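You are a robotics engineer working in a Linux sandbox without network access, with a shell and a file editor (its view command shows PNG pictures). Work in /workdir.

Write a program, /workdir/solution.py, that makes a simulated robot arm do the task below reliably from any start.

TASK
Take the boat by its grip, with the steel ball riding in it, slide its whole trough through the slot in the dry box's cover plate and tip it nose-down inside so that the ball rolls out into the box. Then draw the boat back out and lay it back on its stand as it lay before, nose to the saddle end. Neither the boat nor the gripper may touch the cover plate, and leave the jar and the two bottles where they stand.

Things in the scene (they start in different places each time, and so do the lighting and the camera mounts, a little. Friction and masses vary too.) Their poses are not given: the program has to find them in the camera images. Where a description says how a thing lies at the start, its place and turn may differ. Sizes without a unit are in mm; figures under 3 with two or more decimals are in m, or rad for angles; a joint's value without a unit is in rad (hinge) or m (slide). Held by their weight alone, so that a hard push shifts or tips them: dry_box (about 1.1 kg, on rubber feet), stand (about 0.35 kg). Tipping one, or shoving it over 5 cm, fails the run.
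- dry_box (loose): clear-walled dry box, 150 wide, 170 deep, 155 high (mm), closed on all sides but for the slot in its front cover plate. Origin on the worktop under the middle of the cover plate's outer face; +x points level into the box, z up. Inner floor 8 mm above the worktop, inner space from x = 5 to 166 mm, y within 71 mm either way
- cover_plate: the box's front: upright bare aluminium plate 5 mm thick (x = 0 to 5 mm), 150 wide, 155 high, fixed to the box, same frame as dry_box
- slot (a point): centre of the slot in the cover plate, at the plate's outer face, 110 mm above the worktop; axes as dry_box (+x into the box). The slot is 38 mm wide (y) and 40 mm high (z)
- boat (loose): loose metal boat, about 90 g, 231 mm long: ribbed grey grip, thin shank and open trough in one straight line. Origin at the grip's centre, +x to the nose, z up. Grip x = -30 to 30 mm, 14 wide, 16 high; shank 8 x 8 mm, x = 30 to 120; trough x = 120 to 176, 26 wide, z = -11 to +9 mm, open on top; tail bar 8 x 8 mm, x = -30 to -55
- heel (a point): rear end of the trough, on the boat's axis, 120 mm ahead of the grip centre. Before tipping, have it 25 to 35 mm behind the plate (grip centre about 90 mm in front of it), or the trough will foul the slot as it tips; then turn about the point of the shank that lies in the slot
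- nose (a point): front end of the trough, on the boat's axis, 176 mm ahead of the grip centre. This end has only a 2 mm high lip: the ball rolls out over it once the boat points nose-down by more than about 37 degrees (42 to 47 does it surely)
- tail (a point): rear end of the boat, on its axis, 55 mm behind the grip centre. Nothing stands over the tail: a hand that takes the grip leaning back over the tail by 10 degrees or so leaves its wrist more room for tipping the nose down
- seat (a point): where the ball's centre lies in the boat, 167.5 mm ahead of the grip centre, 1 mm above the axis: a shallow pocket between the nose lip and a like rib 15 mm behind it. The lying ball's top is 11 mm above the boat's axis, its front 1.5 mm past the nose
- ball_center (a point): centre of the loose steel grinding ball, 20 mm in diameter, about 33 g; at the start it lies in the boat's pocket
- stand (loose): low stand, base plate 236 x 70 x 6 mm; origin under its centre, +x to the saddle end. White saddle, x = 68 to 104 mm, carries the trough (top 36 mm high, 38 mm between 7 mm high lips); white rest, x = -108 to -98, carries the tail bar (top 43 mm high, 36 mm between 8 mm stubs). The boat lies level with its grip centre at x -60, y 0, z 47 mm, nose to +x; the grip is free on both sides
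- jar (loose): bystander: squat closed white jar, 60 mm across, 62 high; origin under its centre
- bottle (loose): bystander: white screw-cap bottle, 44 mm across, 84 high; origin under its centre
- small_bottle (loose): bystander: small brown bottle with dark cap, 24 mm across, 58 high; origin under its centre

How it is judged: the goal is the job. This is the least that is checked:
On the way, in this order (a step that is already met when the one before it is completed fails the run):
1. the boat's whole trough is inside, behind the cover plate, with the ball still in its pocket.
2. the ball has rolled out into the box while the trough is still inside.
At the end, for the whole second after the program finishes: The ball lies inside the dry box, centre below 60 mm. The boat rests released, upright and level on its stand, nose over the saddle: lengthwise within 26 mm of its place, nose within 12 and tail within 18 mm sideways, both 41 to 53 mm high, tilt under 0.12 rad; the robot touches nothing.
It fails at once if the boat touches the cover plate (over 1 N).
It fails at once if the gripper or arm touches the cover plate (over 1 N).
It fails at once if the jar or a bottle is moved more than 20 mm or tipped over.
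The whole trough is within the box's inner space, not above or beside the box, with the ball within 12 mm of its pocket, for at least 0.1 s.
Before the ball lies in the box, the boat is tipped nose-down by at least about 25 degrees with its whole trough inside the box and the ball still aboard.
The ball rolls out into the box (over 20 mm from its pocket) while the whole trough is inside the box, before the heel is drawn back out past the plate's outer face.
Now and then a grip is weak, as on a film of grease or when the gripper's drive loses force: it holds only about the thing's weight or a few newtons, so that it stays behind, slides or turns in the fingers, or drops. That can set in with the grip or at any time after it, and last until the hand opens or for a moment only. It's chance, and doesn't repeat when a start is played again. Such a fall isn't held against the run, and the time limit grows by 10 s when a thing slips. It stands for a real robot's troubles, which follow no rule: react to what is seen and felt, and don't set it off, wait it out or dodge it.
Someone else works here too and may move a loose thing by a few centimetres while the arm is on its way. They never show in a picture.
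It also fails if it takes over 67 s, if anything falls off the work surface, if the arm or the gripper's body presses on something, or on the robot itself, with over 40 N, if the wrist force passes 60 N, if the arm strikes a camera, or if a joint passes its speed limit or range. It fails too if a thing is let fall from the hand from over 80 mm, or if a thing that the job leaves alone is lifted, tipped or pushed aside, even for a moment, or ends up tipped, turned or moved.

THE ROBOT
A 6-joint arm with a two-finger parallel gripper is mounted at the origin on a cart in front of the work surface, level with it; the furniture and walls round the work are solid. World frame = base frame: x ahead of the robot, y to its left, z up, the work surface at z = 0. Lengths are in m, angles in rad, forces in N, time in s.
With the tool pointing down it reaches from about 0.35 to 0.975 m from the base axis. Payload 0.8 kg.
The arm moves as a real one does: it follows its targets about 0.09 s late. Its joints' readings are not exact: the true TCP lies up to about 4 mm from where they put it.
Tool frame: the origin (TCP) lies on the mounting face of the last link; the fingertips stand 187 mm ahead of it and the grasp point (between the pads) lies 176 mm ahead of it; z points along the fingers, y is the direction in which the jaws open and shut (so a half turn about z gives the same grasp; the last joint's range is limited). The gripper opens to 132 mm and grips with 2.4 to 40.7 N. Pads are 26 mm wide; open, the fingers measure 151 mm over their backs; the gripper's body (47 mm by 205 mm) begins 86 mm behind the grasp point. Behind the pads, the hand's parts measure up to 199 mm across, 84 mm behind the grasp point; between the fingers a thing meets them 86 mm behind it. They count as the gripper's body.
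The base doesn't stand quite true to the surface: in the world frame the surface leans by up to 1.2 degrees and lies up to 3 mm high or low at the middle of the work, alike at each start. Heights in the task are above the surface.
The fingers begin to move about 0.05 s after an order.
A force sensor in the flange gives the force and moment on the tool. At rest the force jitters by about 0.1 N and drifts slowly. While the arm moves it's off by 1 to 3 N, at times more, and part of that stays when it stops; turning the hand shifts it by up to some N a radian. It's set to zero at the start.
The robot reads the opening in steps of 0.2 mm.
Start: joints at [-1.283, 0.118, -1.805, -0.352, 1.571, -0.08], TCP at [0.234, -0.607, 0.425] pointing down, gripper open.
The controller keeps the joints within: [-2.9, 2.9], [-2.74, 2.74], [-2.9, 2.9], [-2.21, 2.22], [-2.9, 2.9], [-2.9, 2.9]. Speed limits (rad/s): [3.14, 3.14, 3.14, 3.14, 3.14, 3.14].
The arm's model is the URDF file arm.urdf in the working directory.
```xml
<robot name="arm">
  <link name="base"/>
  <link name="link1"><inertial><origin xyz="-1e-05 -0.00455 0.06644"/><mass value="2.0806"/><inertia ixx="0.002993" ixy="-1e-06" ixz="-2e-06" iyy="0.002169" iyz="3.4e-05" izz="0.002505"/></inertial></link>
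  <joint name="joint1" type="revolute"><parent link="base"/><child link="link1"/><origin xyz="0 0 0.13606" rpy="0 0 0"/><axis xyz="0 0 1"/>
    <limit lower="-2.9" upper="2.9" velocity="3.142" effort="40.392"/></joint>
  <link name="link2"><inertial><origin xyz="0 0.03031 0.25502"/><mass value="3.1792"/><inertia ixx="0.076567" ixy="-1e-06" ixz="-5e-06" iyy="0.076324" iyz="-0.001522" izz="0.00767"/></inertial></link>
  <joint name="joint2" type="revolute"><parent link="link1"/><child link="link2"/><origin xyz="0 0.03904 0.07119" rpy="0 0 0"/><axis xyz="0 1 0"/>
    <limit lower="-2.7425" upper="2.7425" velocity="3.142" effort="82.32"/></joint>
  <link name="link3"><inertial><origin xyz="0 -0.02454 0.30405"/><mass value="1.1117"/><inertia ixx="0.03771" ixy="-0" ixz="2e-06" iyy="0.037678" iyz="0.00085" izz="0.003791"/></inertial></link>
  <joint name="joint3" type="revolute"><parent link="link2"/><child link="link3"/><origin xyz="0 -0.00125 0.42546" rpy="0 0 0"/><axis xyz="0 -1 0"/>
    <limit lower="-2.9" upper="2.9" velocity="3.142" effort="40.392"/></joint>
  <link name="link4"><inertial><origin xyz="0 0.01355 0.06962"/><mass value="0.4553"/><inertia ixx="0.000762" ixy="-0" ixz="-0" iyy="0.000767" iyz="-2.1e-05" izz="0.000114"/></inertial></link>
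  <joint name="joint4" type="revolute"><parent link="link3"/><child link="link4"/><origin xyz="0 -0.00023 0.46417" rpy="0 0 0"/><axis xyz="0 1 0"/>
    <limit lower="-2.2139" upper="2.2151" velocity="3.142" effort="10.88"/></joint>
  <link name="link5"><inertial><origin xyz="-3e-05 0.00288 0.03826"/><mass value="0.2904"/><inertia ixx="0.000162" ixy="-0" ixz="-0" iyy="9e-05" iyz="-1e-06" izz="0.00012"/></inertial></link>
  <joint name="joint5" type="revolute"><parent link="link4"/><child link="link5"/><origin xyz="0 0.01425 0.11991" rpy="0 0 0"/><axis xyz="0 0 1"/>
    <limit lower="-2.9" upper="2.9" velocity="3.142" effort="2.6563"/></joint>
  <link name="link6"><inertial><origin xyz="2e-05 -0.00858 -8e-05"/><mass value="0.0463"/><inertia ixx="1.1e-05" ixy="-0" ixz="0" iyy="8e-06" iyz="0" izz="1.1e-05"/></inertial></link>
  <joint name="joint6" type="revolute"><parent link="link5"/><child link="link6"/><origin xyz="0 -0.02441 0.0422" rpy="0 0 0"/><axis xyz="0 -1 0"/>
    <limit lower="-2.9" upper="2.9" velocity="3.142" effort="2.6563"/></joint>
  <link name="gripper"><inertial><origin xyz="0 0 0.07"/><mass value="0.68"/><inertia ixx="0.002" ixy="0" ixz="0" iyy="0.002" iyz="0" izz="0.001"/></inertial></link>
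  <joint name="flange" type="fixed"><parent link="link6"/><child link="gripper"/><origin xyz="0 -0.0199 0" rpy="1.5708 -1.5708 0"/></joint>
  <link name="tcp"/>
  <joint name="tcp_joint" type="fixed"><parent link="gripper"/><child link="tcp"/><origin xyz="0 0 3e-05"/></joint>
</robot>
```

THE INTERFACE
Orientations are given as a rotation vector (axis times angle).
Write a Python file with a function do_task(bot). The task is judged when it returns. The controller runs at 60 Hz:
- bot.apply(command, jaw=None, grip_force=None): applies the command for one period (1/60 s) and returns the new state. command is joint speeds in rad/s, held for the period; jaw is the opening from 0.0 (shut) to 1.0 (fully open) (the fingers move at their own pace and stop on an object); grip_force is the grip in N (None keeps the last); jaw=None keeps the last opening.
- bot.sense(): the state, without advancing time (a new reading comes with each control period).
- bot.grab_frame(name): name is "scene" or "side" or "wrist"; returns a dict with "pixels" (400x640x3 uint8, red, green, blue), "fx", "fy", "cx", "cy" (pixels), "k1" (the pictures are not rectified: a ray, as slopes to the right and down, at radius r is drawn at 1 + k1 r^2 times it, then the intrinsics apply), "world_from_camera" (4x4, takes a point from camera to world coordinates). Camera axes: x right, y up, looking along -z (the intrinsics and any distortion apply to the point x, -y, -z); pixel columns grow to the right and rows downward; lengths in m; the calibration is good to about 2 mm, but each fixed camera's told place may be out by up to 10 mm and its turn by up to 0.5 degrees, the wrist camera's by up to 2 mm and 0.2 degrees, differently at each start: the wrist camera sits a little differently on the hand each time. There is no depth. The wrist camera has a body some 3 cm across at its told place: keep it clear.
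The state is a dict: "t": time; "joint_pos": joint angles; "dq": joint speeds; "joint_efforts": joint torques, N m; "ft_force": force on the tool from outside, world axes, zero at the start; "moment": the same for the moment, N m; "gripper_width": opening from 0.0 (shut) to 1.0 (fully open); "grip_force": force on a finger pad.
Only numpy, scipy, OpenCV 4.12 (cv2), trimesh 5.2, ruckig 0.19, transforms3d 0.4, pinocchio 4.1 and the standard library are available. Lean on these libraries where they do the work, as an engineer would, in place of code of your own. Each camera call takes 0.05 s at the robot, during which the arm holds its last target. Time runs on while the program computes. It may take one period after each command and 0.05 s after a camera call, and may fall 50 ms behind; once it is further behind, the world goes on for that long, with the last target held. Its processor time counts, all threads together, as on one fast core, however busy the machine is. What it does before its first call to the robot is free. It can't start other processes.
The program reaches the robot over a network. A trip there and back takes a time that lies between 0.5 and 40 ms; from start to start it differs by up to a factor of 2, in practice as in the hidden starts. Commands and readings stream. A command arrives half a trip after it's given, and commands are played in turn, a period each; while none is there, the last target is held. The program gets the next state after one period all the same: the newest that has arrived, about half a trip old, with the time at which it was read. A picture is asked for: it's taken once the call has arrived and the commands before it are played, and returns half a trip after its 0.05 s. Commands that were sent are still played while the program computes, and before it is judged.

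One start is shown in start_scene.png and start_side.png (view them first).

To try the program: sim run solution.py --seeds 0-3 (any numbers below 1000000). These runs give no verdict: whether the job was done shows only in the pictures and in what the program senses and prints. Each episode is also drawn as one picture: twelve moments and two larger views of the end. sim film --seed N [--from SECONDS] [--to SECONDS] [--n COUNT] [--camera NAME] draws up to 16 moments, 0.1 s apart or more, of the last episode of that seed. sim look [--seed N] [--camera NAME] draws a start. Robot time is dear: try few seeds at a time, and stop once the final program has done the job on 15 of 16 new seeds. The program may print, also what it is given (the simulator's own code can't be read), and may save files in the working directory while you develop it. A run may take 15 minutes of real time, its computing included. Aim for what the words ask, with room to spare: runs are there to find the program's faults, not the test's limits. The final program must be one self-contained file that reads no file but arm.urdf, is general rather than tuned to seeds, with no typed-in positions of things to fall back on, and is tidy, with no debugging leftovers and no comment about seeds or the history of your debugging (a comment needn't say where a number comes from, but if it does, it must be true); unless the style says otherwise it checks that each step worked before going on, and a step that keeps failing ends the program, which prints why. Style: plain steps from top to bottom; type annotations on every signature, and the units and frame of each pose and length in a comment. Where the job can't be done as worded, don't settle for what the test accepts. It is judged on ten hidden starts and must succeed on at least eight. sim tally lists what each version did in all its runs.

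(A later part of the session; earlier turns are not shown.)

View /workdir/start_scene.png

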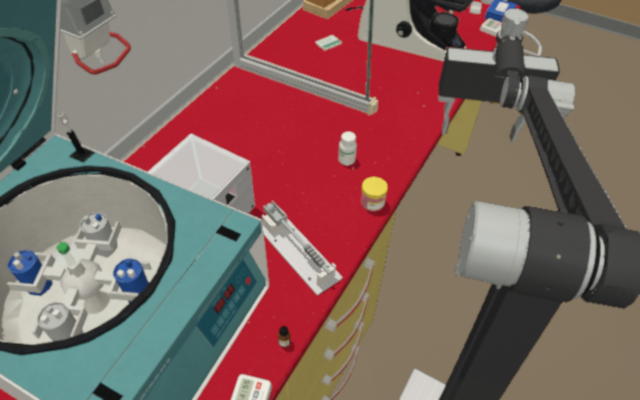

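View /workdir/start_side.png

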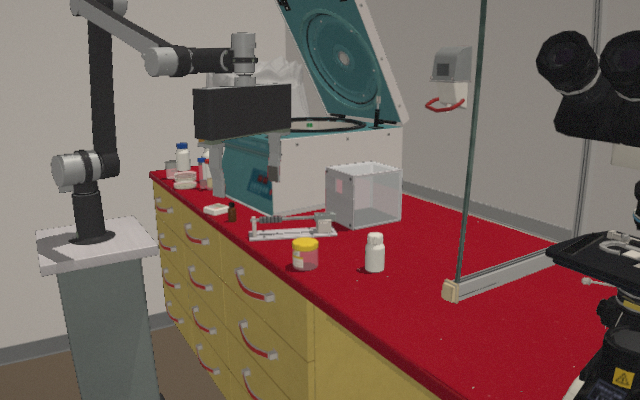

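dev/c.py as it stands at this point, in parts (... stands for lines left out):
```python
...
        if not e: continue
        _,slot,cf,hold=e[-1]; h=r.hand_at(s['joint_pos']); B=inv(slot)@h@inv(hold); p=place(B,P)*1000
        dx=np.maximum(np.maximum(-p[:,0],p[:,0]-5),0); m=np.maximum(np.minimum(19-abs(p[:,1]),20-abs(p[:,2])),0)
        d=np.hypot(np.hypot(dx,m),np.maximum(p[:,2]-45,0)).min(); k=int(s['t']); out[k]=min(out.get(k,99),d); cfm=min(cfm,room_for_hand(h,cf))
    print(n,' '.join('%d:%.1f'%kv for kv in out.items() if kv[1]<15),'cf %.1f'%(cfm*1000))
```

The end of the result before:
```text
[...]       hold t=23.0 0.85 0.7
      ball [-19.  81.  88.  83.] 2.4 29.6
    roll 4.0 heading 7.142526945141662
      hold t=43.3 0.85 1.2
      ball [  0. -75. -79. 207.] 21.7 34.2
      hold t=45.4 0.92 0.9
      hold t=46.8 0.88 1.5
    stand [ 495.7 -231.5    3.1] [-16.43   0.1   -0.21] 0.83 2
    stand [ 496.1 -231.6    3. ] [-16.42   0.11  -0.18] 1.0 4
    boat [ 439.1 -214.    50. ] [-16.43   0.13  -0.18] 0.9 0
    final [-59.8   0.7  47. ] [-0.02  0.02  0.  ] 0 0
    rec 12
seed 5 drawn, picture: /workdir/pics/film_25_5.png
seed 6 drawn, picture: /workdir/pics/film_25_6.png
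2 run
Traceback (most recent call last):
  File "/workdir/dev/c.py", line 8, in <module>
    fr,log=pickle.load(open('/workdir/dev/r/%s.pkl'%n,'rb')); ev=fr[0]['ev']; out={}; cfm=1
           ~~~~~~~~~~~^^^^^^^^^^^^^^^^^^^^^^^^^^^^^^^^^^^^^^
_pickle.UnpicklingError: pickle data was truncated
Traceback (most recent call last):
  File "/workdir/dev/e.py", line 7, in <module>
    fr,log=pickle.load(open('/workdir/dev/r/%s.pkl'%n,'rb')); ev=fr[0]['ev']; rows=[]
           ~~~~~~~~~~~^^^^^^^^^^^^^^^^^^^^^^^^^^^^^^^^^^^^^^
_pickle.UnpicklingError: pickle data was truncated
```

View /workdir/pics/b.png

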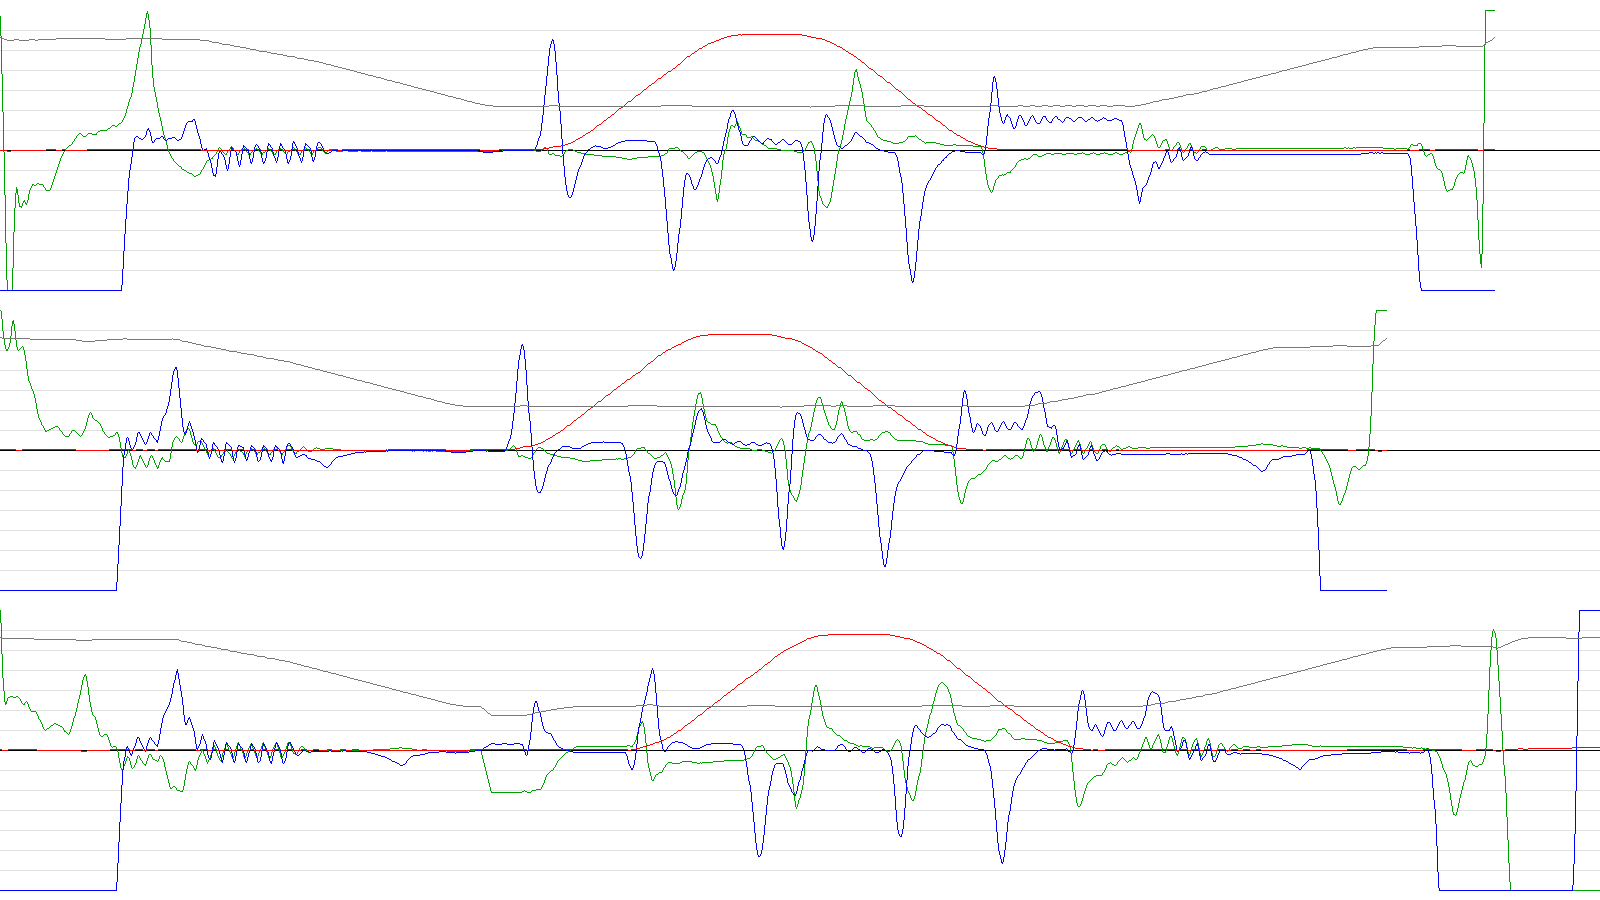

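```bash
cd /workdir; rm dev/r/{9,10,11,12}.pkl; python3 - <<'E'
r=open('dev/rec.py').read()
r=r.replace("s.fr.append(g); return f","""
        moving=len(s.log)>1 and abs(s.log[-1][0]-s.log[-2][0]).max()>1e-7
        if (not moving or s.k%15==0) and len(s.fr)<60: s.fr.append(g)
        return f""")
r=r.replace("n=len(os.listdir('/workdir/dev/r'));","n=len(os.listdir('/workdir/dev/r'));")
open('dev/rec.py','w').write(r)
E
sim film --seed 6 --from 11.6 --to 14.6 --n 16 --camera wrist; ls pics | tail -5; cat dev/rec.py
```

View /workdir/pics/part_1_6.png

```text
picture: /workdir/pics/part_1_6.png
look_3.png
look_4.png
look_5.png
part_0_8.png
part_1_6.png
import importlib.util, pickle, os, sys, traceback, numpy as np
sp=importlib.util.spec_from_file_location('sol','/workdir/solution.py'); S=importlib.util.module_from_spec(sp); sys.modules['sol']=S; sp.loader.exec_module(S)
class B:
    def __init__(s,b): s.b=b; s.log=[]; s.fr=[]; s.q=S.START_JOINTS.copy()
    def sense(s): return s.b.sense()
    def apply(s,c,jaw=None,grip_force=None):
        st=s.b.apply(c,jaw=jaw,grip_force=grip_force); s.q=s.q+np.asarray(c)/60; s.log.append((s.q,st)); return st
    def grab_frame(s,n):
        f=s.b.grab_frame(n); g=dict(f); s.k=getattr(s,'k',0)+1; g['name']=n; g['s']=s.b.sense(); 
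        moving=len(s.log)>1 and abs(s.log[-1][0]-s.log[-2][0]).max()>1e-7
        if (not moving or s.k%15==0) and len(s.fr)<60: s.fr.append(g)
        return f
def do_task(bot):
    b=B(bot); b.tg=[]; b.ev=[]
    st=S.Robot.step
    def step(self,j): st(self,j); b.log[-1]=(j,b.log[-1][1])
    S.Robot.step=step
    pe=S.plan_entry
    def plan_entry(c,hold): b.ev.append((b.sense()['t'],c.slot,c.centrifuge,hold)); return pe(c,hold)
    S.plan_entry=plan_entry
    try: S.do_task(b)
    except Exception: print(traceback.format_exc())
    n=len(os.listdir('/workdir/dev/r')); print('rec',n)
    b.fr[0]['ev']=b.ev; pickle.dump((b.fr,b.log),open('/workdir/dev/r/%d.pkl'%n,'wb'))
```

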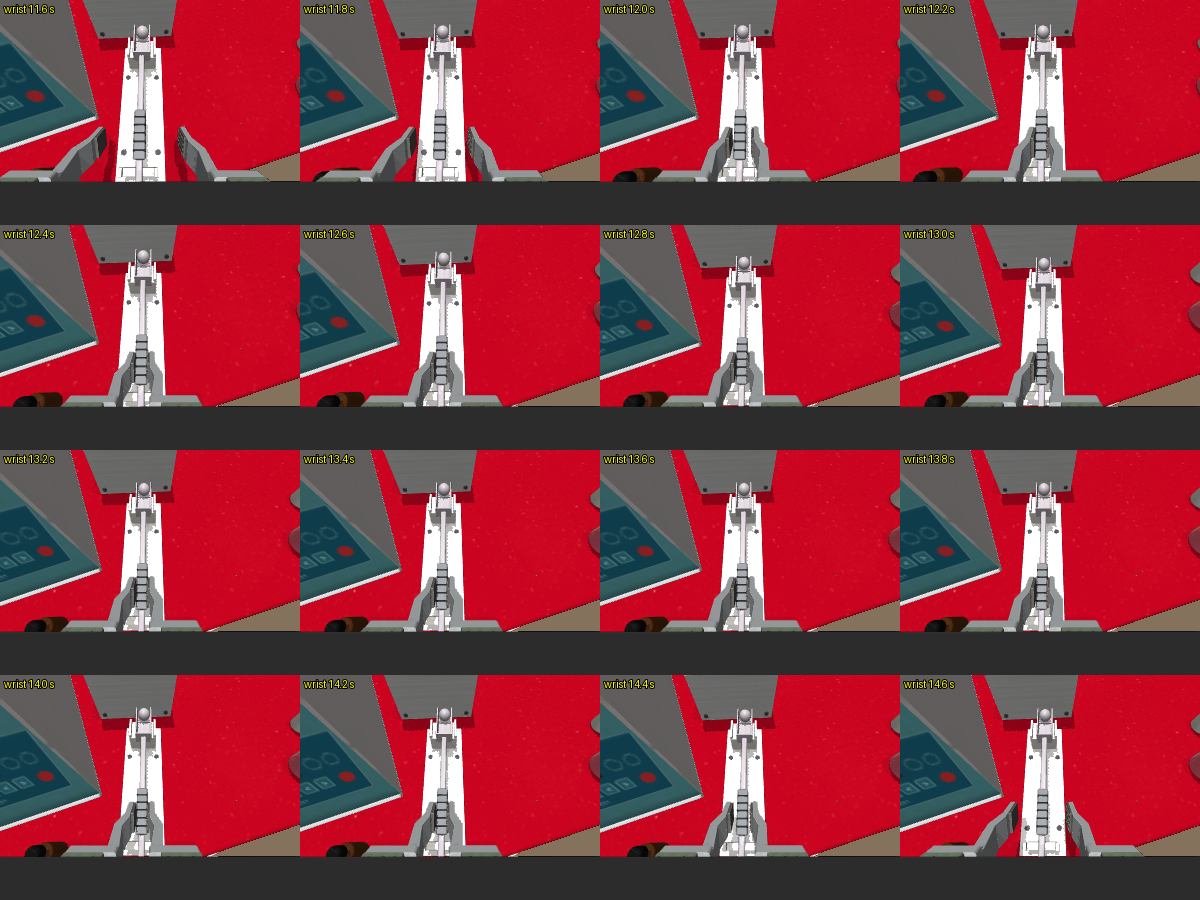

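```bash
cd /workdir; python3 - <<'E'
s=open('solution.py').read()
def rep(a,b):
    global s
    assert a in s,a
    s=s.replace(a,b)
def between(a,b,new):
    global s
    i=s.index(a); j=s.index(b,i) if b else len(s); s=s[:i]+new+s[j:]
rep('''def heading(''','''def apart(one: Array, other: Array, points: Array) -> float:
    """Furthest (m) that any of a thing's points (own frame, m) differs between two of its poses."""
    return float(np.linalg.norm(place(one, points) - place(other, points), axis=1).max())


def heading(''')
rep('''def pose(x: float = 0, y: float = 0, z: float = 0, yaw: float = 0, pitch: float = 0, roll: float = 0) -> Array:''',
'''def pose(x: float = 0, y: float = 0, z: float = 0, yaw: float = 0, pitch: float = 0, roll: float = 0) -> Array:''')
between('# How far a fitted','# ---------------------------------------------------------------- finding','''# How far a fitted pose is expected to lie from its guess, in the thing's frame: x, y, z (m) and turns about them (rad).
ON_WORKTOP = np.array([0.03, 0.03, 0.004, 0.012, 0.012, 0.2])
SHIFTED = np.array([0.03, 0.03, 0.0002, 0.001, 0.001, 0.2])  # seen before, so its height and tilt are known
ON_STAND = np.array([0.01, 0.01, 0.0003, 0.002, 0.002, 0.05])
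IN_HAND = np.array([0.002, 0.002, 0.0005, 0.002, 0.05, 0.02])
SWUNG = np.array([0.005, 0.002, 0.005, 0.01, 0.1, 0.03])


''')
rep('''    def score(self) -> float:
''','''    def score(self) -> float:
        """Both kinds of support in one figure."""
''')
rep('''    def misfit(step: Array) -> tuple[Array, Array]:
''','''    def misfit(step: Array) -> tuple[Array, Array]:
        """Errors (pixels) of the lines and screws, `step` spreads away from the guess."""
''')
rep('''    def cost(step: Array) -> Array:
''','''    def cost(step: Array) -> Array:
        """Residuals under a Cauchy loss, and the pull towards the guess."""
''')
rep('for r in misfit(step))  # Cauchy loss','for r in misfit(step))')
between('def still_there','def ball_at','''def still_there(picture: Picture, thing: Shape, frame: Array) -> bool:
    """Quick test of whether a thing's screws are where the pose `frame` (m) puts them."""
    screws, heads = find_screws(picture, thing, frame, 5 * MM)
    world = place(frame, screws)
    error = np.linalg.norm(picture.project(world) - heads, axis=1) / picture.scale(world)  # m
    return bool(len(error) and np.median(error) < 2.5 * MM)


def boat_at(picture: Picture, frame: Array) -> bool:
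    """Quick test of whether the boat's lines are where the pose `frame` (m) puts them."""
    points, _, _ = find_lines(picture, BOAT, frame, 1.5 * MM)
    return bool((points[:, 0] > 0.1).sum() > 0.5 * (BOAT.points[:, 0] > 0.1).sum())


''')
between('    print("  ball"','# ---------------------------------------------------------------- the robot','''    return bool(light[2] > -10 and np.std(green - basis @ light) < 0.42 * green.std())


''')
between('PERIOD = 1','class Robot','''PERIOD = 1 / 60  # s
START_JOINTS = np.array([-1.283, 0.118, -1.805, -0.352, 1.571, -0.08])  # rad, the controller's first target
JOINT_RANGE = np.array([2.9, 2.74, 2.9, 2.21, 2.9, 2.9])  # rad, either way
LAG = 6  # periods by which the readings trail the target
CREEP = 0.14  # rad/s; only below this does the controller work off its own following error
FRICTION = np.array([1.5, 4.0, 3.5, 1.2, 0.0, 0.0]) * 1e-3  # rad by which dry friction holds each joint back
HAND_IN_TOOL = pose(z=0.176)  # tool frame, m
JAW_SPAN = 0.132  # m
GRIP_FORCE = 40.0  # N
BUMP_FORCE = 18.0  # N, change of the wrist force that stops any move
TURN_ARM = 0.25  # m; a turn is timed like a straight move of its angle times this
# Points on the gripper's body (hand frame, m).
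BODY = np.array([(x, y, z) for x in (-23.5, 0, 23.5) for y in (-102.5, -80, -60, 60, 80, 102.5)
                 for z in range(-84, -177, -13)]) * MM


@dataclass(frozen=True)
class Pace:
    """Limits of one move."""
    speed: float  # m/s
    acceleration: float  # m/s^2
    moment: float = np.inf  # N m, change of the wrist moment that stops the move


TRAVEL = Pace(0.4, 1.2)
CARRY = Pace(0.2, 0.55)
APPROACH = Pace(0.11, 0.35)
EASE = Pace(0.04, 0.15)
SLIDE = Pace(0.04, 0.1, moment=0.5)
TURN = Pace(0.09, 0.1)


''')
between('    def step(self','# ---------------------------------------------------------------- the job','''    def step(self, joints: Array) -> None:
        """Move the target to the given joint angles (rad) in one period."""
        change = joints - self.target
        # At speed the trim integrates the following error; when creeping it hands over to the controller.
        if abs(change).max() > CREEP * PERIOD:
            trim = np.clip(self.trim + 4 * PERIOD * (self.recent[0] - self.state["joint_pos"]), -0.02, 0.02)
        else:
            trim = self.trim * (1 - 5 * PERIOD)
        # A joint that reverses is helped across its friction at once.
        direction = np.clip(self.direction + np.clip(change / 2e-4, -0.4, 0.4), -1, 1)
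        trim += FRICTION * (direction - self.direction)
        self.state = self.bot.apply((change + trim - self.trim) / PERIOD)
        self.target, self.trim, self.direction = joints, trim, direction
        self.recent.append(joints)

    def wait(self, seconds: float) -> None:
        """Hold the target."""
        for _ in range(round(seconds / PERIOD)):
            self.step(self.target)

    def settle(self, within: float = 2.5 * MM) -> None:
        """Wait, for a second at most, until the hand has stayed `within` (m) of its target for a moment."""
        goal, calm = self.aim()[:3, 3], 0
        for _ in range(round(1.0 / PERIOD)):
            self.step(self.target)
            calm = calm + 1 if np.linalg.norm(self.hand()[:3, 3] - goal) < within else 0
            if calm >= 8:
                return

    def follow(self, path: Callable[[float], Array], length: float, pace: Pace,
               watch: Callable[[Picture], bool] | None = None, watched: float = 0.0) -> bool:
        """Take the hand along the poses path(0..1), a way of `length` (m).

        For the first `watched` (m) of it, `watch` is shown a wrist picture every few periods.
        If it objects, the hand stops and the result is False.
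        """
        if length < 0.01 * MM:
            return True
        limits, timing = InputParameter(1), Trajectory(1)
        limits.target_position, limits.max_velocity = [length], [pace.speed]
        limits.max_acceleration, limits.max_jerk = [pace.acceleration], [6 * pace.acceleration]
        Ruckig(1).calculate(limits, timing)
        times = np.linspace(0, timing.duration, int(timing.duration / PERIOD) + 2)[1:]  # s
        travel = [timing.at_time(time)[0][0] for time in times]  # m
        plan = [self.target]
        for distance in travel:
            plan.append(self.joints_for(path(distance / length), plan[-1]))
        if (np.abs(plan) > JOINT_RANGE - 0.025).any() or abs(np.diff(plan, axis=0)).max() > 2.5 * PERIOD:
            raise StepFailed("a move would pass a joint's range or speed")

        force, moment = self.state["ft_force"].copy(), self.state["moment"].copy()
        for count, (distance, joints) in enumerate(zip(travel, plan[1:]), 1):
            self.step(joints)
            if (np.linalg.norm(self.state["ft_force"] - force) > BUMP_FORCE
                    or np.linalg.norm(self.state["moment"] - moment) > pace.moment):
                raise StepFailed("the hand or the boat ran into something")
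            if watch and count % 3 == 0 and distance < watched and not watch(self.glance()):
                return False
        return True

    def move(self, hand: Array, pace: Pace,
             watch: Callable[[Picture], bool] | None = None, watched: float = 0.0) -> bool:
        """Take the hand to a pose (m) in a straight line; see `follow`."""
        start = self.aim()
        change = offset(start, hand)
        length = max(np.linalg.norm(change[:3]), TURN_ARM * np.linalg.norm(change[3:]))
        return self.follow(lambda s: nudged(start, s * change), length, pace, watch, watched)

    def rise_to(self, height: float, pace: Pace) -> None:
        """Take the hand straight up to a world height (m), unless it is higher already."""
        self.move(pose(z=max(height - self.aim()[2, 3], 0)) @ self.aim(), pace)

    def set_jaws(self, opening: float, force: float = GRIP_FORCE) -> None:
        """Order a jaw opening (m) and grip force (N)."""
        self.state = self.bot.apply(np.zeros(6), jaw=opening / JAW_SPAN, grip_force=force)

    def glance(self) -> Picture:
        """A wrist picture, taken at once."""
        picture = Picture(self.bot.grab_frame("wrist"))
        self.state = self.bot.sense()
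        return picture

    def look(self) -> Picture:
        """A wrist picture, taken when the arm has settled."""
        self.settle()
        return self.glance()


''')
rep('self.sense_of_travel = np.zeros(6)','self.direction = np.zeros(6)')
rep('maxlen=LAG)','maxlen=LAG)  # the last targets, oldest first')
rep('''    def joints_for(''','''    def hand(self) -> Array:
        """Pose of the hand (m) by the latest readings."""
        return self.hand_at(self.state["joint_pos"])

    def aim(self) -> Array:
        """Pose of the hand (m) at its target."""
        return self.hand_at(self.target)

    def joints_for(''')
between('# ---------------------------------------------------------------- the job',None,'''# ---------------------------------------------------------------- planning
# Throughout, `hold` is the pose of the hand in the boat frame (m), so that hand = boat @ hold.

NOSE, HEEL = 0.176, 0.120  # boat frame, m along x
SEAT = np.array([0.1675, 0, 0.001])  # boat frame, m
SADDLE_EDGE = pose(x=0.164, z=-0.011)  # boat frame, m: where the saddle's front edge meets the trough
GRIP_WIDTH = 0.014  # m
OPEN = 0.090  # m between the jaws
BOAT_ON_STAND = pose(x=-0.060, z=0.047)  # stand frame, m
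# Stations over the boat's place, in the frame of the lying boat (m).
HOVER = pose(x=-0.015, z=0.070)  # the open hand looks at the boat from here
JUST_ABOVE = pose(x=-0.010, z=0.030)  # the held boat is clear of the saddle's lips
HIGH_ABOVE = pose(x=-0.020, z=0.150)  # the held boat is higher than the box, the gripper than the centrifuge
SLOT_HEIGHT = 0.110  # m above the worktop
SLOT_MIDDLE = pose(x=2.5 * MM)  # slot frame, m: halfway through the plate
RAISED = pose(z=0.085)  # m above the slot's axis: as high as HIGH_ABOVE, with the whole plate in view
# Distances (m) from the grip centre to the slot's middle.
OUTSIDE = NOSE + 0.045  # before going in
INSIDE = HEEL - 0.0325  # the heel is 30 mm behind the plate's inner face
DRAWN_OUT = NOSE + 0.030
TIPS = 45 * DEG, 47 * DEG  # nose-down angle at the first and at a second try


@dataclass
class Cell:
    """Where things were last seen (poses, m)."""
    stand: Array
    slot: Array
    centrifuge: Array


def hand_on_boat(lean: float) -> Array:
    """Pose of the hand in the boat frame (m) when it holds the grip, leaning back by `lean` (rad)."""
    return pose(x=-6 * MM, pitch=-lean) @ np.diag([1.0, -1.0, -1.0, 1.0])


def choose_hold(robot: Robot, boat: Array) -> Array:
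    """The hold for a boat at a pose (m): leaning back as far as the wrist allows, so that the camera sees ahead."""
    for lean in np.arange(38, 19, -1) * DEG:
        if abs(robot.joints_for(boat @ hand_on_boat(lean), robot.target)[3]) < JOINT_RANGE[3] - 0.15:
            return hand_on_boat(lean)
    raise StepFailed("the boat lies where the wrist cannot take it")


def boat_in_slot(entry: Array, distance: float, tip: float = 0.0, roll: float = 0.0) -> Array:
    """Pose of the boat (m) with its grip centre `distance` (m) short of the pose `entry`, turned about it (rad)."""
    return entry @ pose(pitch=tip, roll=roll) @ pose(x=-distance)


def distance_to(entry: Array, boat: Array) -> float:
    """How far (m) the grip centre of a boat is short of the pose `entry`."""
    return float(-(inv(entry) @ boat)[0, 3])


def room_for_hand(hand: Array, cell: Cell) -> float:
    """Gap (m) between the gripper's body and the centrifuge, with the hand at a pose (m)."""
    x, y, z = place(inv(cell.centrifuge) @ hand, BODY).T
    return float(np.max([-x, -y, z - CENTRIFUGE_TOP], axis=0).min())


def plan_entry(cell: Cell, hold: Array) -> Array:
    """Pose (m) in the slot's middle along whose x axis the boat goes in.

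    It is square to the plate unless the gripper's wide body needs it skewed to pass the centrifuge.
    """
    for skew in np.arange(0, 31) * DEG:
        entry = cell.slot @ SLOT_MIDDLE @ pose(yaw=skew)
        wanted = np.interp(skew, [8 * DEG, 22 * DEG], [14 * MM, 5 * MM])  # m; skew costs room in the slot
        if all(room_for_hand(boat_in_slot(entry, distance) @ hold, cell) > wanted
               for distance in np.linspace(INSIDE, OUTSIDE, 12)):
            return entry
    raise StepFailed("the box stands too near the centrifuge for the gripper to pass")


def plan_roll(cell: Cell, entry: Array, hold: Array, tip: float) -> float:
    """Least roll (rad) that keeps the gripper off the centrifuge while the boat tips (rad) about the pose `entry`."""
    for roll in np.arange(0, 27, 2) * DEG:
        if all(room_for_hand(boat_in_slot(entry, INSIDE, angle, roll) @ hold, cell) > 8 * MM
               for angle in np.linspace(0, tip, 10)):
            return roll
    raise StepFailed("the box stands too near the centrifuge to tip the boat")


# ---------------------------------------------------------------- checks

def trusted(seen: Sighting, name: str, least: float = 0.6) -> Array:
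    """The pose (m) of a sighting whose score is at least `least`."""
    if seen.score < least:
        raise StepFailed(f"cannot find the {name}")
    return seen.frame


def holding(robot: Robot) -> bool:
    """Whether the jaws stand as wide as the boat's grip."""
    return abs(robot.state["gripper_width"] * JAW_SPAN - GRIP_WIDTH) < 3 * MM


def check_hold(robot: Robot, picture: Picture, hold: Array, tolerance: float = 4 * MM) -> Array:
    """The hold as a picture just taken shows it. The boat must be within `tolerance` (m) of where `hold` puts it."""
    expected = robot.hand() @ inv(hold)
    seen = fit(picture, BOAT, expected, IN_HAND, tolerance)
    if not holding(robot) or seen.lines < 0.6 or apart(seen.frame, expected, BOAT.points) > tolerance:
        raise Slipped
    return inv(seen.frame) @ robot.hand()


def ball_aboard(robot: Robot, hold: Array) -> bool:
    """Look at the held boat and tell whether the ball lies in it."""
    picture = robot.look()
    boat = robot.hand() @ inv(check_hold(robot, picture, hold))
    return ball_at(picture, place(boat, SEAT))


# ---------------------------------------------------------------- the steps

def survey(robot: Robot) -> Cell:
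    """Find the stand with the scene camera, then the slot and the centrifuge with the wrist camera above it."""
    scene = Picture(robot.bot.grab_frame("scene"))
    eye, back = scene.camera[:3, 3], scene.camera[:3, 2]
    middle = pose(*(eye - back * eye[2] / back[2]))  # where the camera's axis meets the worktop
    stand = trusted(locate(scene, STAND, middle, reach=0.24, turn=48 * DEG), "stand", 0.4)
    x, y = stand[:2, 3]
    robot.set_jaws(0.010)  # open fingers would hide the centrifuge's corner
    for height in (0.28, 0.34):  # m
        robot.move(pose(x - 0.07, y, height, heading(stand) / 2) @ hand_on_boat(36 * DEG), TRAVEL)
        picture = robot.look()
        slot = locate(picture, PLATE, pose(x + 0.18, y, SLOT_HEIGHT), reach=0.2, turn=40 * DEG)
        centrifuge = locate(picture, CENTRIFUGE, pose(x, y + 0.16), reach=0.16, turn=12 * DEG)
        if slot.screws >= 3 and centrifuge.lines > 0.7:
            break
    return Cell(pose(x, y, yaw=heading(stand)), trusted(slot, "cover plate"), trusted(centrifuge, "centrifuge"))


def view_boat(robot: Robot, cell: Cell) -> tuple[Array, bool]:
    """Hover over the stand and update its pose; return the boat's pose (m) and whether the ball is in it."""
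    robot.set_jaws(OPEN)
    for _ in range(4):
        expected = pose(*cell.stand[:2, 3], yaw=heading(cell.stand))
        robot.move(expected @ BOAT_ON_STAND @ HOVER @ hand_on_boat(33 * DEG), CARRY)
        picture = robot.look()
        cell.stand = trusted(locate(picture, STAND, expected), "stand")
        if apart(cell.stand, expected, STAND.screws) < 0.025:
            guesses = [cell.stand @ BOAT_ON_STAND @ pose(x * MM, y * MM) for x in range(-24, 25, 8) for y in (-6, 0, 6)]
            seen = max((fit(picture, BOAT, guess, ON_STAND, 5 * MM) for guess in guesses), key=lambda one: one.lines)
            boat = trusted(seen, "boat on its stand")
            return boat, ball_at(picture, place(boat, SEAT))
    raise StepFailed("the stand does not stay put")


def let_go(robot: Robot) -> None:
    """Open the jaws and rise clear of the boat."""
    robot.set_jaws(OPEN)
    robot.wait(0.4)
    robot.move(pose(z=0.05) @ robot.aim(), CARRY)


def grasp(robot: Robot, boat: Array) -> Array | None:
    """Close the hand on the grip of the boat seen at a pose (m); return the hold, or None if it is not there."""
    robot.move(boat @ choose_hold(robot, boat), APPROACH)
    seen = fit(robot.look(), BOAT, boat, ON_STAND, 4 * MM)
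    if seen.lines < 0.6 or apart(seen.frame, boat, BOAT.points) > 3 * MM:
        return None
    robot.set_jaws(0.0)
    robot.wait(0.5)
    picture = robot.look()
    seen = fit(picture, BOAT, seen.frame, ON_STAND, 5 * MM)  # the closing jaws centre the boat
    return inv(seen.frame) @ robot.hand() if holding(robot) and seen.lines > 0.6 else None


def lift(robot: Robot, hold: Array) -> Array:
    """Lift the boat a little, see that it came along, then raise it; return the hold."""
    boat = robot.aim() @ inv(hold)
    robot.move(boat @ pose(z=0.015) @ hold, EASE)
    hold = check_hold(robot, robot.look(), hold)
    robot.move(boat @ HIGH_ABOVE @ hold, CARRY)
    return hold


def line_up(robot: Robot, cell: Cell, hold: Array) -> Array:
    """Measure the plate from close by, then bring the nose before the slot; return the hold."""
    for _ in range(4):
        expected = cell.slot
        robot.move(boat_in_slot(plan_entry(cell, hold), OUTSIDE) @ RAISED @ hold, CARRY)
        picture = robot.look()
        hold = check_hold(robot, picture, hold)
        cell.slot = trusted(locate(picture, PLATE, expected), "cover plate")
        if apart(cell.slot, expected, PLATE.screws) < 0.015:
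            robot.move(boat_in_slot(plan_entry(cell, hold), OUTSIDE) @ hold, APPROACH)
            return hold
    raise StepFailed("the box does not stay put")


def keep_on_axis(robot: Robot, cell: Cell, hold: Array) -> Array:
    """If the box has been moved, find it again and put the boat back on the slot's axis; return the entry pose (m)."""
    for _ in range(4):
        picture, entry = robot.look(), plan_entry(cell, hold)
        if distance_to(entry, robot.aim() @ inv(hold)) > NOSE + 0.003:
            check_hold(robot, picture, hold)
        elif not holding(robot):
            raise StepFailed("the boat has dropped from the hand in the slot")
        if still_there(picture, PLATE, cell.slot):
            return entry
        cell.slot = trusted(locate(picture, PLATE, cell.slot, SHIFTED), "cover plate", 0.45)
        entry, boat = plan_entry(cell, hold), robot.aim() @ inv(hold)
        distance = distance_to(entry, boat)
        if NOSE - 0.010 < distance < NOSE + 0.020:  # the nose is at the plate: back away before going sideways
            robot.move(boat @ pose(x=distance - NOSE - 0.020) @ hold, SLIDE)
            distance = NOSE + 0.020
        robot.move(boat_in_slot(entry, distance) @ hold, SLIDE)
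    raise StepFailed("the box does not stay put")


def slide(robot: Robot, cell: Cell, hold: Array, goal: float, watch_until: float) -> None:
    """Slide the boat along the slot's axis, watching the plate and the boat for the first part of the way.

    `goal` and `watch_until` are distances (m) from the grip centre to the slot's middle.
    """

    def all_is_well(picture: Picture) -> bool:
        """The box has not moved, nor has the boat in the fingers, as long as the plate does not hide it."""
        boat = robot.hand() @ inv(hold)
        return still_there(picture, PLATE, cell.slot) and (distance_to(entry, boat) < NOSE + 0.005 or boat_at(picture, boat))

    for _ in range(5):
        entry = keep_on_axis(robot, cell, hold)
        distance = distance_to(entry, robot.aim() @ inv(hold))
        watched = (watch_until - distance) * np.sign(goal - distance)  # m
        if robot.move(boat_in_slot(entry, goal) @ hold, SLIDE, all_is_well, watched):
            return
    raise StepFailed("the way through the slot does not stay clear")


def tip_out(robot: Robot, cell: Cell, hold: Array, tip: float) -> None:
    """Tip the boat nose-down by `tip` (rad) about the shank in the slot, let the ball go and level the boat."""
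    entry = keep_on_axis(robot, cell, hold)
    roll = plan_roll(cell, entry, hold, tip)
    robot.move(boat_in_slot(entry, INSIDE) @ hold, SLIDE)
    robot.move(boat_in_slot(entry, INSIDE, 0, roll) @ hold, TURN)
    robot.follow(lambda s: boat_in_slot(entry, INSIDE, s * tip, roll) @ hold, TURN_ARM * tip, TURN)
    robot.wait(0.6)
    robot.follow(lambda s: boat_in_slot(entry, INSIDE, (1 - s) * tip, roll) @ hold, TURN_ARM * tip, TURN)
    robot.move(boat_in_slot(entry, INSIDE) @ hold, TURN)


def lay_down(robot: Robot, cell: Cell, hold: Array) -> None:
    """Carry the boat to its stand and lower it into place."""
    above = cell.stand @ BOAT_ON_STAND @ HIGH_ABOVE @ hold
    robot.rise_to(above[2, 3], CARRY)
    robot.move(above, CARRY)
    check_hold(robot, robot.look(), hold)
    for _ in range(5):
        expected = cell.stand
        robot.move(expected @ BOAT_ON_STAND @ JUST_ABOVE @ hold, CARRY)
        picture = robot.look()
        hold = check_hold(robot, picture, hold)
        cell.stand = trusted(locate(picture, STAND, expected, SHIFTED), "stand")
        if apart(cell.stand, expected, STAND.screws) < 0.005 and robot.move(
                cell.stand @ BOAT_ON_STAND @ hold, EASE, lambda view: still_there(view, STAND, cell.stand), 0.022):
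            robot.settle(1.0 * MM)
            return
    raise StepFailed("the stand does not stay put")


def find_slipped_boat(robot: Robot, hold: Array) -> Array:
    """Pose (m) of a boat that has turned or slid in the fingers since `hold` was measured."""
    picture = robot.look()
    pads = robot.hand() @ inv(hold) @ pose(x=hold[0, 3])  # on the boat's former axis, between the pads
    guesses = [pads @ pose(z=-drop, pitch=droop) @ pose(x=-hold[0, 3])
               for droop in np.arange(0, 91, 5) * DEG for drop in (0, 0.007, 0.014)]
    seen = max((fit(picture, BOAT, guess, SWUNG, 6 * MM) for guess in guesses), key=lambda one: one.lines)
    return trusted(seen, "boat in the hand", 0.4)


def set_down_slipped_boat(robot: Robot, cell: Cell, hold: Array) -> None:
    """Rest the drooping trough on the saddle and lower the grip round it, so that the boat turns back level."""
    lying = cell.stand @ BOAT_ON_STAND

    def hand_for(angle: float) -> Array:
        """Pose of the hand (m) when the boat leans on the saddle's front edge, nose-down by `angle` (rad)."""
        hand = lying @ hold
        hand[:3, 3] = place(lying @ SADDLE_EDGE @ pose(pitch=angle) @ inv(SADDLE_EDGE), pads)
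        return hand

    for _ in range(4):
        if not holding(robot):
            return
        boat = find_slipped_boat(robot, hold)
        pads = (inv(boat) @ robot.hand())[:3, 3]  # boat frame, m
        droop = max(offset(robot.hand() @ inv(hold), boat)[4], 0.0)  # rad
        if np.linalg.norm((hand_for(droop) - robot.aim())[:2, 3]) < 0.015:
            robot.move(hand_for(droop), APPROACH)
            robot.set_jaws(0.0, 10.0)  # loose enough for the boat to turn without pushing the stand
            robot.follow(lambda s: hand_for((1 - s) * droop), NOSE * droop, APPROACH)
            robot.settle()
            return
        above = pose(z=0.04) @ hand_for(droop)
        robot.rise_to(above[2, 3], APPROACH)
        robot.move(pose(z=robot.aim()[2, 3] - above[2, 3]) @ above, APPROACH)
    raise StepFailed("the boat keeps turning in the fingers")


def do_job(robot: Robot) -> None:
    """The whole job. After a slip the boat is set down on its stand and taken anew."""
    cell = survey(robot)
    tips = list(TIPS)  # rad, the tries at pouring that are left
    poured = slipped = False
    for _ in range(7):
        boat, loaded = view_boat(robot, cell)
        if poured and apart(boat, cell.stand @ BOAT_ON_STAND, BOAT.points) < 0.008:
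            return
        if not poured and slipped and not loaded:
            raise StepFailed("the ball was spilt when the boat slipped")
        if not poured and not tips:
            raise StepFailed("the ball does not roll out of the boat")

        hold = grasp(robot, boat)
        if hold is not None:
            try:
                hold = lift(robot, hold)
                while tips and not poured:
                    hold = line_up(robot, cell, hold)
                    slide(robot, cell, hold, INSIDE, watch_until=NOSE - 0.025)
                    tip_out(robot, cell, hold, tips.pop(0))
                    poured = True  # until the ball is seen to be aboard still
                    slide(robot, cell, hold, DRAWN_OUT, watch_until=HEEL - 0.006)
                    poured = not ball_aboard(robot, hold)
                lay_down(robot, cell, hold)
            except Slipped:
                print(f"The boat slipped at {robot.state['t']:.1f} s; setting it down to take it anew.")
                slipped = True
                set_down_slipped_boat(robot, cell, hold)
        let_go(robot)
    raise StepFailed("cannot get a firm hold of the boat")


def do_task(bot: Any) -> None:
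    """Entry point."""
    try:
        do_job(Robot(bot))
        print("Done: the ball has left the boat inside the box, and the boat lies on its stand.")
    except StepFailed as failure:
        print(f"Stopped: {failure}.")
''')
open('solution.py','w').write(s)
E
cat > dev/rec.py <<'E'
import importlib.util, pickle, os, sys, traceback, json, numpy as np
from scipy.spatial.transform import Rotation
sp=importlib.util.spec_from_file_location('sol','/workdir/solution.py'); S=importlib.util.module_from_spec(sp); sys.modules['sol']=S; sp.loader.exec_module(S)
INJ=json.load(open('/workdir/dev/inj.json'))
class B:
    def __init__(s,b): s.b=b; s.log=[]; s.fr=[]; s.k=0; s.t0=None; s.force=40; s.done=False; s.ev=[]
    def sense(s): return s.b.sense()
    def apply(s,c,jaw=None,grip_force=None):
        t=s.b.sense()['t']
        if grip_force is not None: s.force=grip_force
        if s.t0 is not None and not s.done and t>=s.t0:
            if t>s.t0+INJ['for'] or (jaw or 0)>.3: s.done=True; grip_force=s.force
            else: grip_force=2.4
        st=s.b.apply(c,jaw=jaw,grip_force=grip_force); s.log.append((s.log[-1][0] if s.log else S.START_JOINTS,st)); return st
    def grab_frame(s,n):
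        f=s.b.grab_frame(n); g=dict(f); s.k+=1; g['name']=n; g['s']=s.b.sense()
        moving=len(s.log)>1 and abs(s.log[-1][0]-s.log[-2][0]).max()>1e-7
        if (not moving or s.k%15==0) and len(s.fr)<50: s.fr.append(g)
        return f
def do_task(bot):
    b=B(bot); T=lambda:'%.1f'%bot.sense()['t']
    def wrap(name,post=None,pre=None):
        f=getattr(S,name)
        def g(*a,**k):
            if pre: pre(*a)
            r=f(*a,**k)
            if post: post(r,*a)
            return r
        setattr(S,name,g)
    st=S.Robot.step
    def step(self,j): st(self,j); b.log[-1]=(j,b.log[-1][1])
    S.Robot.step=step
    eul=lambda f:'%s %s'%((f[:3,3]*1000).round(1).tolist(),np.degrees(Rotation.from_matrix(f[:3,:3]).as_euler('ZYX')).round(1).tolist())
    wrap('plan_entry',pre=lambda c,h:b.ev.append((bot.sense()['t'],c.slot,c.centrifuge,h)))
    wrap('trusted',pre=lambda s,n,*a:print(T(),n,eul(s.frame),round(s.lines,2),s.screws))
    wrap('plan_roll',lambda r,c,e,*a:print(T(),'roll %.0f skew %.0f'%(np.degrees(r),np.degrees(S.heading(e)-S.heading(c.slot)))))
    wrap('check_hold',lambda r,rb,p,h:print('h%.1f'%(1000*S.apart(np.linalg.inv(r),np.linalg.inv(h),S.BOAT.points)),end=' '))
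    wrap('still_there',lambda r,*a:r or print(T(),'MOVED')); wrap('boat_at',lambda r,*a:r or print(T(),'BOAT?')); wrap('ball_at',lambda r,*a:print('ball',r,end=' '))
    if INJ.get('in'):
        def arm(*a):
            if b.t0 is None: b.t0=bot.sense()['t']+INJ['after']; print('inject at',b.t0)
        wrap(INJ['in'],pre=arm)
    try: S.do_task(b)
    except Exception: print(traceback.format_exc())
    n=len(os.listdir('/workdir/dev/r')); print('rec',n)
    b.fr[0]['ev']=b.ev; pickle.dump((b.fr,b.log),open('/workdir/dev/r/%d.pkl'%n,'wb'))
E
echo '{}' > dev/inj.json; sed -i 's/room_for_hand(h,cf)/room_for_hand(h,Cell(0,0,cf))/' dev/c.py
sim run dev/rec.py --seeds 5; sim run dev/rec.py --seeds 12-14;  cd dev; python3 c.py 9 10 11 12; python3 e.py 9 10 11 12
```

View /workdir/pics/b.png

```text
seed 5: ran (40.93 s, 1.4 s of it while the program computed)
  peaks (forces smoothed over 0.04 s; joint_speed as a share of its limit): {'wrist_N': 2.08, 'joint_speed': 0.32}
  printed:
    0.4 stand [466.0, -342.0, 2.0] [-23.9, -0.1, -0.5] 0.88 4
    2.1 cover plate [629.4, -262.9, 111.8] [-16.0, -0.2, -0.6] 0.86 4
    2.1 centrifuge [486.6, -166.0, 1.5] [3.7, 0.2, -0.4] 0.84 0
    3.8 stand [459.8, -346.1, 2.3] [-24.8, -0.1, -0.3] 0.96 4
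    4.0 boat on its stand [404.6, -318.0, 49.2] [-24.8, -0.0, -0.3] 0.88 0
    ball True h0.7 h0.3 9.7 cover plate [630.7, -262.2, 110.5] [-15.8, -0.0, -0.5] 0.68 4
    h0.5 17.3 roll 4 skew 22
    h1.2 ball False h1.0 h1.1 35.1 stand [459.5, -346.0, 2.3] [-24.7, -0.1, -0.3] 0.88 2
    39.4 stand [459.6, -346.1, 2.7] [-24.7, 0.0, -0.1] 0.92 4
    39.6 boat on its stand [405.4, -321.2, 49.6] [-24.7, 0.0, -0.1] 0.9 0
    ball True Done: the ball has left the boat inside the box, and the boat lies on its stand.
    rec 9
seed 5 drawn, picture: /workdir/pics/film_26_5.png
1 run
seed 12: ran (51.94 s, 3.16 s of it while the program computed)
  peaks (forces smoothed over 0.04 s; joint_speed as a share of its limit): {'wrist_N': 2.0, 'joint_speed': 0.29}
  printed:
    0.4 stand [468.4, -357.1, 2.5] [-22.3, -0.1, -0.4] 0.88 2
    2.2 cover plate [633.0, -278.0, 112.4] [-17.8, -0.1, -0.4] 0.82 4
    2.2 centrifuge [484.9, -164.9, 2.5] [3.8, 0.3, -0.5] 0.96 0
    3.9 stand [467.2, -359.8, 3.9] [-22.7, -0.0, -0.1] 0.98 4
    4.1 boat on its stand [414.1, -335.4, 50.8] [-22.5, -0.0, -0.1] 0.88 0
    ball True h0.9 The boat slipped at 9.6 s; setting it down to take it anew.
    10.4 boat in the hand [414.5, -278.8, 194.2] [0.1, 4.2, -0.5] 0.99 0
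    12.7 boat in the hand [412.9, -337.3, 194.5] [-23.0, 4.2, 0.1] 0.96 0
    17.2 stand [467.2, -359.9, 3.7] [-22.7, -0.0, -0.1] 0.96 4
    17.4 boat on its stand [412.1, -337.1, 50.6] [-22.5, 0.0, -0.1] 0.88 0
    ball True h0.6 h0.4 22.9 cover plate [633.3, -278.0, 112.2] [-17.8, -0.1, -0.4] 0.82 4
    h0.5 30.5 roll 0 skew 18
    h0.7 ball False h0.6 h0.6 46.1 stand [466.8, -359.7, 3.7] [-22.6, -0.0, -0.1] 0.88 2
    50.4 stand [467.2, -359.9, 3.7] [-22.7, -0.1, -0.2] 0.98 4
    50.6 boat on its stand [412.0, -337.2, 50.6] [-22.6, -0.1, -0.2] 0.86 0
    ball False Done: the ball has left the boat inside the box, and the boat lies on its stand.
    rec 12
seed 13: ran (40.38 s, 1.53 s of it while the program computed)
  peaks (forces smoothed over 0.04 s; joint_speed as a share of its limit): {'wrist_N': 2.0, 'joint_speed': 0.33}; upsets: ['dry_box was moved 32 mm at 4.8 s']
  printed:
    0.4 stand [455.9, -284.6, 2.2] [-25.8, -0.1, -0.4] 0.9 4
    2.3 cover plate [662.6, -276.7, 112.1] [-16.2, -0.2, -0.5] 0.89 4
    2.3 centrifuge [485.1, -165.8, 0.8] [3.6, -0.0, -0.5] 0.98 0
    4.0 stand [458.7, -289.5, 2.7] [-26.0, -0.2, -0.3] 0.96 4
    4.2 boat on its stand [407.0, -262.1, 49.4] [-25.2, -0.2, -0.3] 0.94 0
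    ball True h0.7 h0.5 10.1 cover plate [645.0, -303.3, 112.7] [-16.3, -0.3, -0.5] 0.86 4
    h0.8 11.0 cover plate [644.7, -303.1, 112.8] [-16.3, -0.3, -0.6] 0.89 4
    h0.5 18.6 roll 0 skew 10
    h2.2 ball False h2.0 h2.9 34.6 stand [458.5, -289.3, 2.7] [-26.0, -0.2, -0.3] 0.83 2
    38.8 stand [458.8, -289.5, 2.6] [-26.0, -0.3, -0.2] 0.98 4
    39.1 boat on its stand [405.4, -262.8, 49.3] [-25.8, -0.2, -0.2] 0.88 0
    ball True Done: the ball has left the boat inside the box, and the boat lies on its stand.
    rec 11
seed 14: ran (38.71 s, 1.4 s of it while the program computed)
  peaks (forces smoothed over 0.04 s; joint_speed as a share of its limit): {'wrist_N': 1.93, 'joint_speed': 0.25}
  printed:
    0.4 stand [521.1, -266.6, 1.4] [-5.2, 0.1, -0.2] 0.75 1
    2.4 cover plate [716.0, -265.9, 110.9] [-4.1, -0.1, -0.4] 1.0 4
    2.4 centrifuge [485.6, -164.0, 0.3] [3.7, 0.1, -0.3] 1.0 0
    4.2 stand [520.6, -283.8, 1.5] [-5.4, 0.1, -0.2] 1.0 4
    4.4 boat on its stand [460.7, -277.6, 48.5] [-5.9, 0.1, -0.2] 0.85 0
    ball True h0.5 h0.4 9.8 cover plate [716.0, -265.8, 110.5] [-4.1, -0.0, -0.4] 0.86 4
    h0.1 17.4 roll 0 skew 9
    h1.3 ball False h1.2 h1.2 32.9 stand [520.2, -283.7, 1.4] [-5.4, 0.1, -0.2] 0.83 2
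    37.1 stand [520.6, -283.9, 1.2] [-5.4, 0.0, -0.3] 1.0 4
    37.4 boat on its stand [461.2, -278.5, 48.2] [-5.3, 0.1, -0.3] 0.92 0
    ball True Done: the ball has left the boat inside the box, and the boat lies on its stand.
    rec 10
seed 12 drawn, picture: /workdir/pics/film_29_12.png
seed 13 drawn, picture: /workdir/pics/film_29_13.png
seed 14 drawn, picture: /workdir/pics/film_29_14.png
3 run
9 12:13.3 13:3.5 14:3.5 15:3.3 16:3.7 17:11.3 18:11.2 19:11.3 20:7.3 21:4.4 22:1.8 23:7.1 24:11.8 25:9.7 26:11.7 27:11.4 28:3.4 29:3.4 30:3.5 cf 6.9
10 13:5.3 14:5.2 15:5.0 16:5.3 17:12.8 18:13.0 19:8.8 20:4.7 21:2.9 22:8.2 23:12.2 24:11.1 25:13.6 26:5.0 27:5.1 28:5.1 cf 11.4
11 14:5.9 15:5.2 16:5.1 17:5.2 18:13.4 19:13.5 20:10.1 21:5.5 22:2.6 23:6.4 24:12.4 25:11.3 26:13.5 27:5.2 28:5.1 29:5.0 cf 12.1
12 13:14.4 14:14.0 26:4.2 27:4.2 28:4.1 29:4.2 30:13.1 31:12.6 32:9.0 33:5.4 34:1.9 35:6.0 36:12.4 37:10.5 38:12.6 39:3.9 40:4.0 41:4.1 cf 9.7
```

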